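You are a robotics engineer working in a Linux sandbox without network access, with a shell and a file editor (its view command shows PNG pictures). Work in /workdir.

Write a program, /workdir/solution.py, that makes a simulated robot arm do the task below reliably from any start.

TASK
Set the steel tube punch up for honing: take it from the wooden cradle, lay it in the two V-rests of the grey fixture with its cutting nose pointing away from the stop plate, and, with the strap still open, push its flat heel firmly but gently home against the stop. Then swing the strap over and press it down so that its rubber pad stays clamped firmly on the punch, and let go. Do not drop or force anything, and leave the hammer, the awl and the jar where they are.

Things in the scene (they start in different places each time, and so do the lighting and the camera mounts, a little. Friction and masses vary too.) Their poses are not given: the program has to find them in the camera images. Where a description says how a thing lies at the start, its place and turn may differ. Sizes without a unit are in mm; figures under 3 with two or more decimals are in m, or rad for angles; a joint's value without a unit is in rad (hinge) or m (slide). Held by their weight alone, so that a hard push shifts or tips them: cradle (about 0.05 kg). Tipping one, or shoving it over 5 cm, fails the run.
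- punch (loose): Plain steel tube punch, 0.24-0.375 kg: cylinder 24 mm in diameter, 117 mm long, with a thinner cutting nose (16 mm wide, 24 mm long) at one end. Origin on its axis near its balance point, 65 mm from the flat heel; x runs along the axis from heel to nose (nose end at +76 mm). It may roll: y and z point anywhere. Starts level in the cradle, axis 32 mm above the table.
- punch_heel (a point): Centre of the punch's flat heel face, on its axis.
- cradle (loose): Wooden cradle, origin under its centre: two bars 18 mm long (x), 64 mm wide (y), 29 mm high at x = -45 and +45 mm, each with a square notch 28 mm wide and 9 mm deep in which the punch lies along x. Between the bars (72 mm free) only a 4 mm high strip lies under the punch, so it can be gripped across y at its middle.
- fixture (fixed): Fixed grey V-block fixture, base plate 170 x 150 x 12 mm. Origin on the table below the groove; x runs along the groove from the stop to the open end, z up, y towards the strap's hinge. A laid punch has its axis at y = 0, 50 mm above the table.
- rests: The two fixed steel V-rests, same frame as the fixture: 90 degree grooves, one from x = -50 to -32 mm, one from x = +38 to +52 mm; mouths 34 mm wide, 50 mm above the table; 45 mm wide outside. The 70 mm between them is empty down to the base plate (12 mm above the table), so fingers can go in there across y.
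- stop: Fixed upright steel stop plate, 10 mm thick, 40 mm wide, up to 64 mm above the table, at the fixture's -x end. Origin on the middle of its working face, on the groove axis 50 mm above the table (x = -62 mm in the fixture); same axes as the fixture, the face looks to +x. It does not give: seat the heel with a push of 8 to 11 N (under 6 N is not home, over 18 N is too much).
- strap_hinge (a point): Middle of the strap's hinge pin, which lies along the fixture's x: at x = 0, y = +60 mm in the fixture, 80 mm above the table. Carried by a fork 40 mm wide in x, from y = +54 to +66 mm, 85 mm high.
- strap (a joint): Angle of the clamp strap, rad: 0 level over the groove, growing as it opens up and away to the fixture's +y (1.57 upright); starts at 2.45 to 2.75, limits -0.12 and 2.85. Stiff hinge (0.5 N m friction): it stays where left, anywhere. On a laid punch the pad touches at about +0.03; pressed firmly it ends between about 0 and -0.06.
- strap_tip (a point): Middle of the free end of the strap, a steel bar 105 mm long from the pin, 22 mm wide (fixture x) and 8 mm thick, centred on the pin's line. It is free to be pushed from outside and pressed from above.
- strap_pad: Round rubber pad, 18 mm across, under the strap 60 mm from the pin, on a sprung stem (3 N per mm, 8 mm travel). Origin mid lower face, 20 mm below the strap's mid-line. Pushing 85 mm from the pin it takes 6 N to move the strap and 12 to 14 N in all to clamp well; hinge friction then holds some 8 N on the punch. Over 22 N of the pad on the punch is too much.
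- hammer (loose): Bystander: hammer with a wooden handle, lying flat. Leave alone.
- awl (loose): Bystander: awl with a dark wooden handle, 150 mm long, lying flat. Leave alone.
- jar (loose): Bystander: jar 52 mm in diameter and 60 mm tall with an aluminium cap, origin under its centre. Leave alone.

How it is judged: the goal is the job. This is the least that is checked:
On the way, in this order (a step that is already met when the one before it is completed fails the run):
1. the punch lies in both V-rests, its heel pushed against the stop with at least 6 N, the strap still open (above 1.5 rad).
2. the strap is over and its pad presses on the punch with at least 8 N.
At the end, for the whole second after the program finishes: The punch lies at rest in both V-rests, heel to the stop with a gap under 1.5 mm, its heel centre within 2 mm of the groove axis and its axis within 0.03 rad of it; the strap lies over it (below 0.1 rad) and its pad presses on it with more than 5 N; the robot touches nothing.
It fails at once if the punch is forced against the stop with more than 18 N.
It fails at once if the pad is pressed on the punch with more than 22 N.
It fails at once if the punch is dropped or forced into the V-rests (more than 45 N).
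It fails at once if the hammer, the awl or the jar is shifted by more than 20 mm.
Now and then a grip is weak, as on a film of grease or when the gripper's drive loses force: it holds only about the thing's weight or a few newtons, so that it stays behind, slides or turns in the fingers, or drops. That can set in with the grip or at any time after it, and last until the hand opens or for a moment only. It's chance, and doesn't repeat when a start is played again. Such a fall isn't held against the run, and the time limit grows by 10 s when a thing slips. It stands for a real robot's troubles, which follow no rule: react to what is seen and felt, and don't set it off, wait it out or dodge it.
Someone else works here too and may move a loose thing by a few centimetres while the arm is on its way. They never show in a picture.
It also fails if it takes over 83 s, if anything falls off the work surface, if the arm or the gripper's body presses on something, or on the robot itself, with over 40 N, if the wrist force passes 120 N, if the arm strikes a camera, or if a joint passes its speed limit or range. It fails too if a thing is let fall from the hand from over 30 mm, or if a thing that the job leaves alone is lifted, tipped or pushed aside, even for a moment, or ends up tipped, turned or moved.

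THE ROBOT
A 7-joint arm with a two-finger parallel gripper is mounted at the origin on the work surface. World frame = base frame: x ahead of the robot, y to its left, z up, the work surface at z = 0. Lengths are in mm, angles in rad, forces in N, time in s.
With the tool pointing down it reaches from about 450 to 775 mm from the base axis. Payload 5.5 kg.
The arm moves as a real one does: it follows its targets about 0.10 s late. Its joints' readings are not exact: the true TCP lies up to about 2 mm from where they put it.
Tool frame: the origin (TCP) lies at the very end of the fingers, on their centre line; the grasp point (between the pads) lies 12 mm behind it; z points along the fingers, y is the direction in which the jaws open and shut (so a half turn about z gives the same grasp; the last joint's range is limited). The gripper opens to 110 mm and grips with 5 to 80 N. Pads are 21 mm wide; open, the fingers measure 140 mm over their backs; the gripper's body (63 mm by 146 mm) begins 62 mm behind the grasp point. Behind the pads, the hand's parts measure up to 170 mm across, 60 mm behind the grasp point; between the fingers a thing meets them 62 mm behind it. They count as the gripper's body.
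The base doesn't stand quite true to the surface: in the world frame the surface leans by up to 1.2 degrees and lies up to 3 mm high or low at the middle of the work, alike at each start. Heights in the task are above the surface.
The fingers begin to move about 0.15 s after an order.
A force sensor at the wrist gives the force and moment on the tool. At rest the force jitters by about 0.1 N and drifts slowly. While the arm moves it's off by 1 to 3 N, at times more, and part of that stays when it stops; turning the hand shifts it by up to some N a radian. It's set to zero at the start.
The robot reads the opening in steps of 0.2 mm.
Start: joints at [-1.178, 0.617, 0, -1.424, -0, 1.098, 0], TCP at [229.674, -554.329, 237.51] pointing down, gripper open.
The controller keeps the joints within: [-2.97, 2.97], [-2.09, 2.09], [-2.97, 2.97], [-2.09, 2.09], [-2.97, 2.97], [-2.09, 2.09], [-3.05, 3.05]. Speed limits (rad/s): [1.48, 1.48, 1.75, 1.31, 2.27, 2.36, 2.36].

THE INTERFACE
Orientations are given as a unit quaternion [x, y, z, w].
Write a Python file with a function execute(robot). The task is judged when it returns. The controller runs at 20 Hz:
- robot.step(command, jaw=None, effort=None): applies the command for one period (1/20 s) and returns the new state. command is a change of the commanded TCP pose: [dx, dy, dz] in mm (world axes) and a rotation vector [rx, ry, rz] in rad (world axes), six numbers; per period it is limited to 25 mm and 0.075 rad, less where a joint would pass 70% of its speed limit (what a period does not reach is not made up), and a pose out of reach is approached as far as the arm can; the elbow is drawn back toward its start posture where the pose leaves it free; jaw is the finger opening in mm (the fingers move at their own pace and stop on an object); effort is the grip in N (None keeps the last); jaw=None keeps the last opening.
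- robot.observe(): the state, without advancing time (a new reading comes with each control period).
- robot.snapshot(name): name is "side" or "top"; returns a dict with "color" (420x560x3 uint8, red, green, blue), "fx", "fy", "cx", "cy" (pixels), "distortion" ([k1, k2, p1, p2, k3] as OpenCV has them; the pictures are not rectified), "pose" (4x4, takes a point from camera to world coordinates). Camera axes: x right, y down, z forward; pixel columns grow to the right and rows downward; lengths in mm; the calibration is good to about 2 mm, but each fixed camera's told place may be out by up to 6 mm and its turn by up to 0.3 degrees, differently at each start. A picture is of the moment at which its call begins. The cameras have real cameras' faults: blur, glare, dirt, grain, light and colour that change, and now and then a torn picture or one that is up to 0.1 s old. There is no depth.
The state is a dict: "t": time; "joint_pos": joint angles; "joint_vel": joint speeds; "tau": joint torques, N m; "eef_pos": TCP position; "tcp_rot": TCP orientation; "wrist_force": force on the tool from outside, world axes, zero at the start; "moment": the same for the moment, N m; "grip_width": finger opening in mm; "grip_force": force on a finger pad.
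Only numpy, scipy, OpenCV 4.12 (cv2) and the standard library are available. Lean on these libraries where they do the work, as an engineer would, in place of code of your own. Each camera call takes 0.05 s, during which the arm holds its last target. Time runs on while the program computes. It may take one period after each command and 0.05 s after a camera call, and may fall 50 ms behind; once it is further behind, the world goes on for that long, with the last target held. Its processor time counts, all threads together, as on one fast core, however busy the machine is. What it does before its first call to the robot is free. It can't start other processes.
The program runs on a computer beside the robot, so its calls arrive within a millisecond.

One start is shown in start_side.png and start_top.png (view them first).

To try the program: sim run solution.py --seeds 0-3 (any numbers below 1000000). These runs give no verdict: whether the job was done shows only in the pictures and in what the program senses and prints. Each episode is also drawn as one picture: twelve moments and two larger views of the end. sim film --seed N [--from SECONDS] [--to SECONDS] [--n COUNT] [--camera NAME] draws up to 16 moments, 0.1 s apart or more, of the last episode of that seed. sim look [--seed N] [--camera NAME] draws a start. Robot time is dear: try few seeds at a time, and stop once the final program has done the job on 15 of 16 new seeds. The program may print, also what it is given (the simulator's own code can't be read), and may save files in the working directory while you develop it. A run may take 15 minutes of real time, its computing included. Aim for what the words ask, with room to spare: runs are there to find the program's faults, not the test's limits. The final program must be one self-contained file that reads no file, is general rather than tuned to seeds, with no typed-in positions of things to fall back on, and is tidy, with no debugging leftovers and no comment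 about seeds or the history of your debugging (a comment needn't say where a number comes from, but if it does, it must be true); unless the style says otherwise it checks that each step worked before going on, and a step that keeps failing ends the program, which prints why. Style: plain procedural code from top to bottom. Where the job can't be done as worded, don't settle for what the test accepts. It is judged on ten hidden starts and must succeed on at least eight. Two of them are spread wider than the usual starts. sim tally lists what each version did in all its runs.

View /workdir/start_side.png

View /workdir/start_top.png

```bash
cd /workdir; ls -la; sim --help; nproc; python3 -V; python3 -c "import matplotlib, PIL"
```

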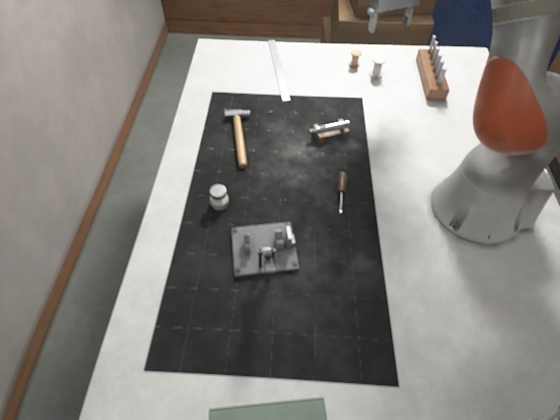

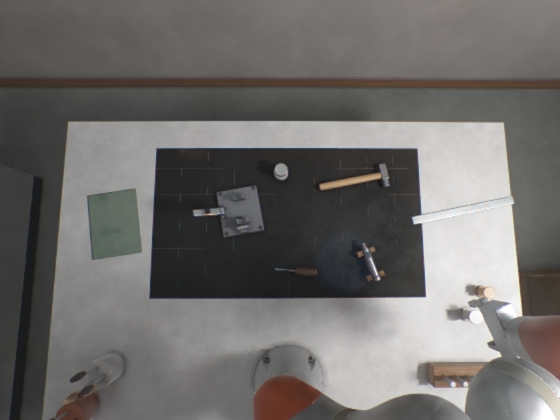

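```text
total 476
drwxr-xr-x  3 agent agent   4096 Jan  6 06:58 .
drwxr-xr-x 23 root  root    4096 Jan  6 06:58 ..
drwxr-xr-x  2 agent agent   4096 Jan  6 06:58 pics
-rw-r--r--  1 agent agent 224214 Jan  1  1970 start_side.png
-rw-r--r--  1 agent agent 248279 Jan  1  1970 start_top.png
usage: sim [-h] {run,look,film,tally} ...

positional arguments:
  {run,look,film,tally}

options:
  -h, --help            show this help message and exit
4
Python 3.13.15
Traceback (most recent call last):
  File "<string>", line 1, in <module>
    import matplotlib, PIL
ModuleNotFoundError: No module named 'matplotlib'
```

```bash
cd /workdir; for c in run look film tally; do sim $c --help; done; ls pics; sim tally; python3 -c "
import cv2,scipy,numpy;print(cv2.__version__,scipy.__version__,numpy.__version__)
for n,(x,y,w,h) in dict(top=(170,140,240,160),side=(190,90,200,200)).items():
    im=cv2.imread(f'start_{n}.png')[y:y+h,x:x+w]
    cv2.imwrite(f'/tmp/z_{n}.png',cv2.resize(im,None,fx=6,fy=6,interpolation=cv2.INTER_CUBIC))
"
```

View /tmp/z_top.png

View /tmp/z_side.png

```text
usage: sim run [-h] [--seeds SEEDS] [--film] program

positional arguments:
  program

options:
  -h, --help     show this help message and exit
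  --seeds SEEDS
  --film
usage: sim look [-h] [--seed SEED] [--camera CAMERA]

options:
  -h, --help       show this help message and exit
  --seed SEED
  --camera CAMERA
usage: sim film [-h] [--seed SEED] [--from START] [--to STOP] [--n N]
                [--camera CAMERA]

options:
  -h, --help       show this help message and exit
  --seed SEED
  --from START
  --to STOP
  --n N
  --camera CAMERA
usage: sim tally [-h] [program]

positional arguments:
  program

options:
  -h, --help  show this help message and exit
no runs yet
4.12.0 1.16.1 2.3.5
```

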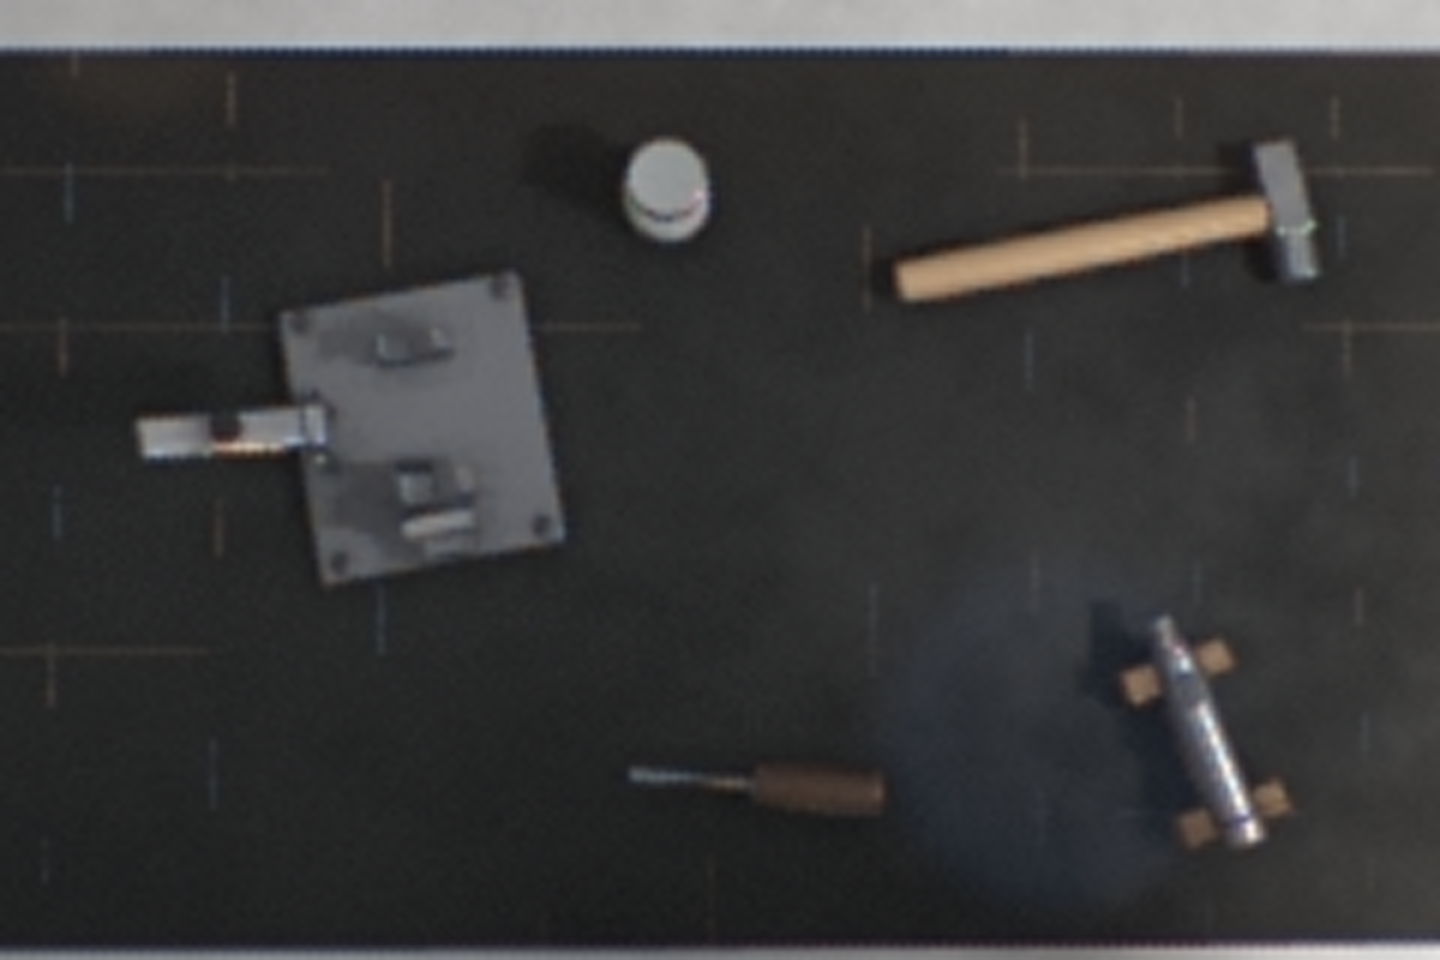

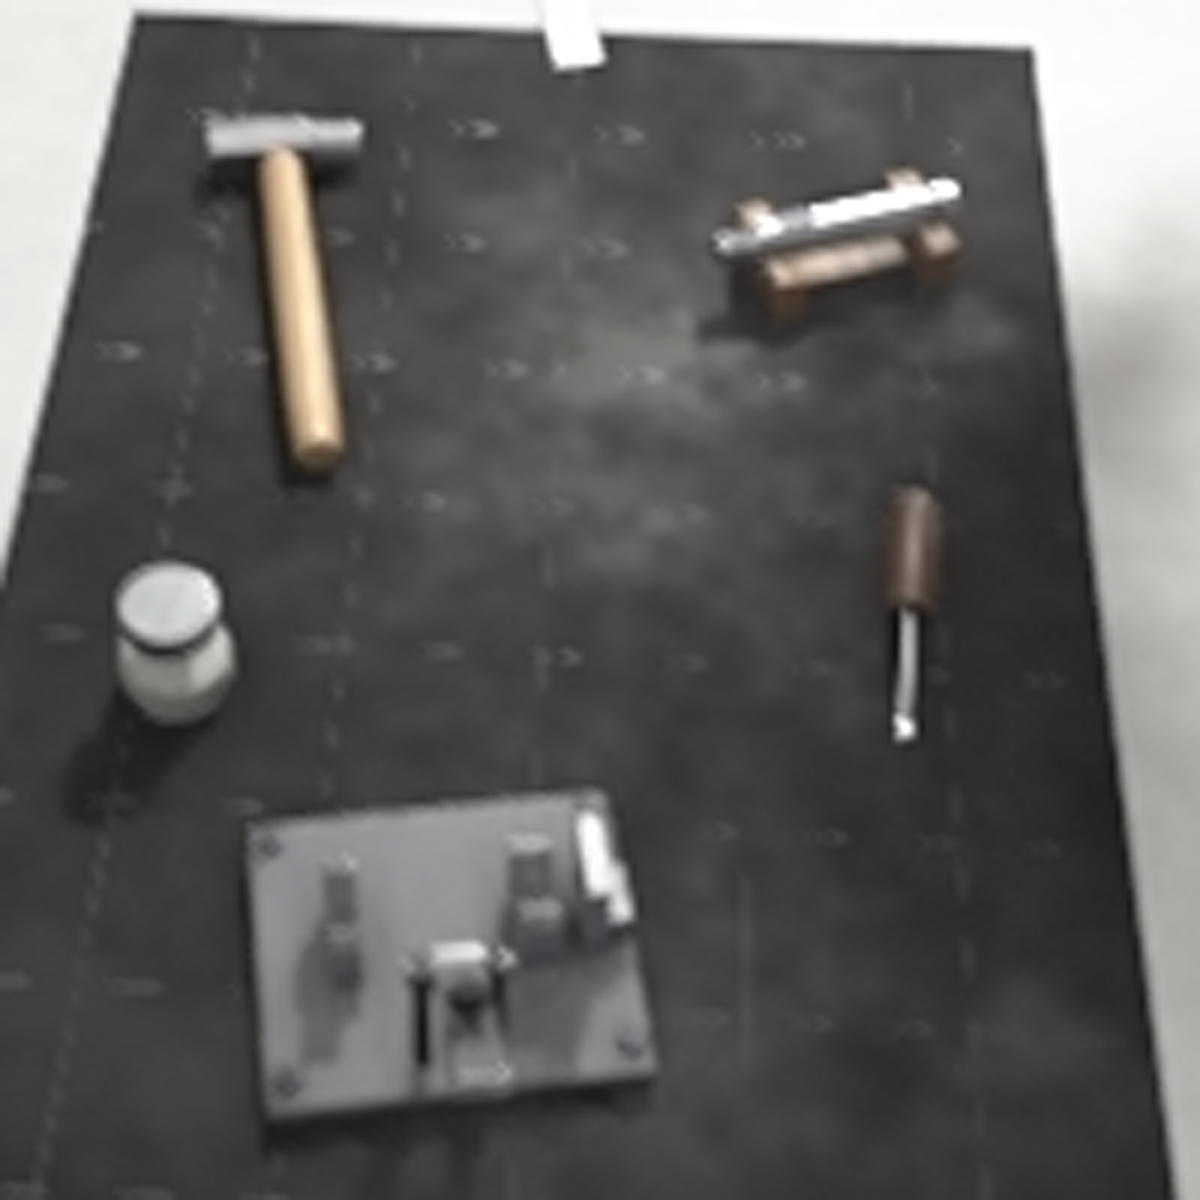

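```bash
cd /workdir; mkdir -p dev data; cat > dev/cap.py <<'E'
import pickle, os, time, numpy as np
def execute(robot):
    s=robot.observe()
    d={'s':s,'top':[],'side':[]}
    for i in range(3):
        for n in ('top','side'): d[n].append(robot.snapshot(n))
    k=len(os.listdir('/workdir/data'))
    name='/workdir/data/c_%d.pkl'%int(abs(d['top'][0]['pose'][0,3])*1e6%1e9)
    pickle.dump(d,open(name,'wb'))
    print(name)
    np.set_printoptions(precision=3,suppress=True)
    print(s)
    for n in ('top','side'): print({k:v for k,v in d[n][0].items() if k!='color'})
E
sim run dev/cap.py --seeds 0-1; ls data pics
```

```text
seed 0: ran (1.6 s)
  peaks (forces smoothed over 0.04 s; joint_speed as a share of its limit): {'wrist_N': 0.03, 'joint_speed': 0.0}
  printed:
    /workdir/data/c_419878808.pkl
    {'t': 0.0, 'joint_pos': array([-1.178,  0.617,  0.   , -1.424,  0.   ,  1.098,  0.   ]), 'joint_vel': array([-0.001, -0.   , -0.001,  0.   ,  0.001,  0.002,  0.   ]), 'tau': array([ -0.101, -60.815,  -0.541,  24.48 ,  -0.627,   0.047,   0.013]), 'eef_pos': array([ 229.675, -554.331,  237.511]), 'tcp_rot': array([ 0.556,  0.831, -0.   ,  0.001]), 'wrist_force': array([0., 0., 0.]), 'moment': array([-0.003, -0.002, -0.005]), 'grip_force': 0.0, 'grip_width': 110.52000000000001}
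    {'fx': 342.5275, 'fy': 342.1425, 'cx': 281.66125, 'cy': 211.58249999999998, 'distortion': array([-0.052,  0.063,  0.   ,  0.001, -0.021]), 'pose': array([[  -0.007,   -0.989,    0.151,  419.879],
           [  -1.   ,    0.005,   -0.017,   36.604],
           [   0.016,   -0.151,   -0.988, 1238.86 ],
           [   0.   ,    0.   ,    0.   ,    1.   ]])}
    {'fx': 426.3875, 'fy': 426.3875, 'cx': 272.7625, 'cy': 183.51250000000002, 'distortion': array([ 0.16, -0.22,  0.  ,  0.  ,  0.  ]), 'pose': array([[ -0.998,  -0.056,   0.041, 545.567],
           [ -0.069,   0.737,  -0.673, 793.747],
           [  0.008,  -0.674,  -0.739, 960.053],
           [  0.   ,   0.   ,   0.   ,   1.   ]])}
seed 1: ran (1.6 s)
  peaks (forces smoothed over 0.04 s; joint_speed as a share of its limit): {'wrist_N': 0.03, 'joint_speed': 0.0}
  printed:
    /workdir/data/c_402215012.pkl
    {'t': 0.0, 'joint_pos': array([-1.178,  0.617,  0.   , -1.424,  0.   ,  1.098, -0.   ]), 'joint_vel': array([-0.001, -0.   ,  0.001,  0.001,  0.001,  0.001,  0.001]), 'tau': array([ -0.099, -60.801,  -0.535,  24.497,  -0.615,   0.053,   0.012]), 'eef_pos': array([ 229.674, -554.329,  237.509]), 'tcp_rot': array([ 0.556,  0.831, -0.   ,  0.001]), 'wrist_force': array([0., 0., 0.]), 'moment': array([ 0.005, -0.011,  0.003]), 'grip_force': 0.0, 'grip_width': 110.52000000000001}
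    {'fx': 342.5275, 'fy': 342.1425, 'cx': 281.66125, 'cy': 211.58249999999998, 'distortion': array([-0.052,  0.063,  0.   ,  0.001, -0.021]), 'pose': array([[  -0.02 ,   -0.987,    0.16 ,  402.215],
           [  -1.   ,    0.018,   -0.013,   47.478],
           [   0.01 ,   -0.16 ,   -0.987, 1259.632],
           [   0.   ,    0.   ,    0.   ,    1.   ]])}
    {'fx': 426.3875, 'fy': 426.3875, 'cx': 272.7625, 'cy': 183.51250000000002, 'distortion': array([ 0.16, -0.22,  0.  ,  0.  ,  0.  ]), 'pose': array([[ -0.999,  -0.01 ,   0.038, 545.026],
           [ -0.033,   0.743,  -0.668, 808.281],
           [ -0.021,  -0.669,  -0.743, 974.26 ],
           [  0.   ,   0.   ,   0.   ,   1.   ]])}
2 run
data:
c_402215012.pkl
c_419878808.pkl

pics:
```

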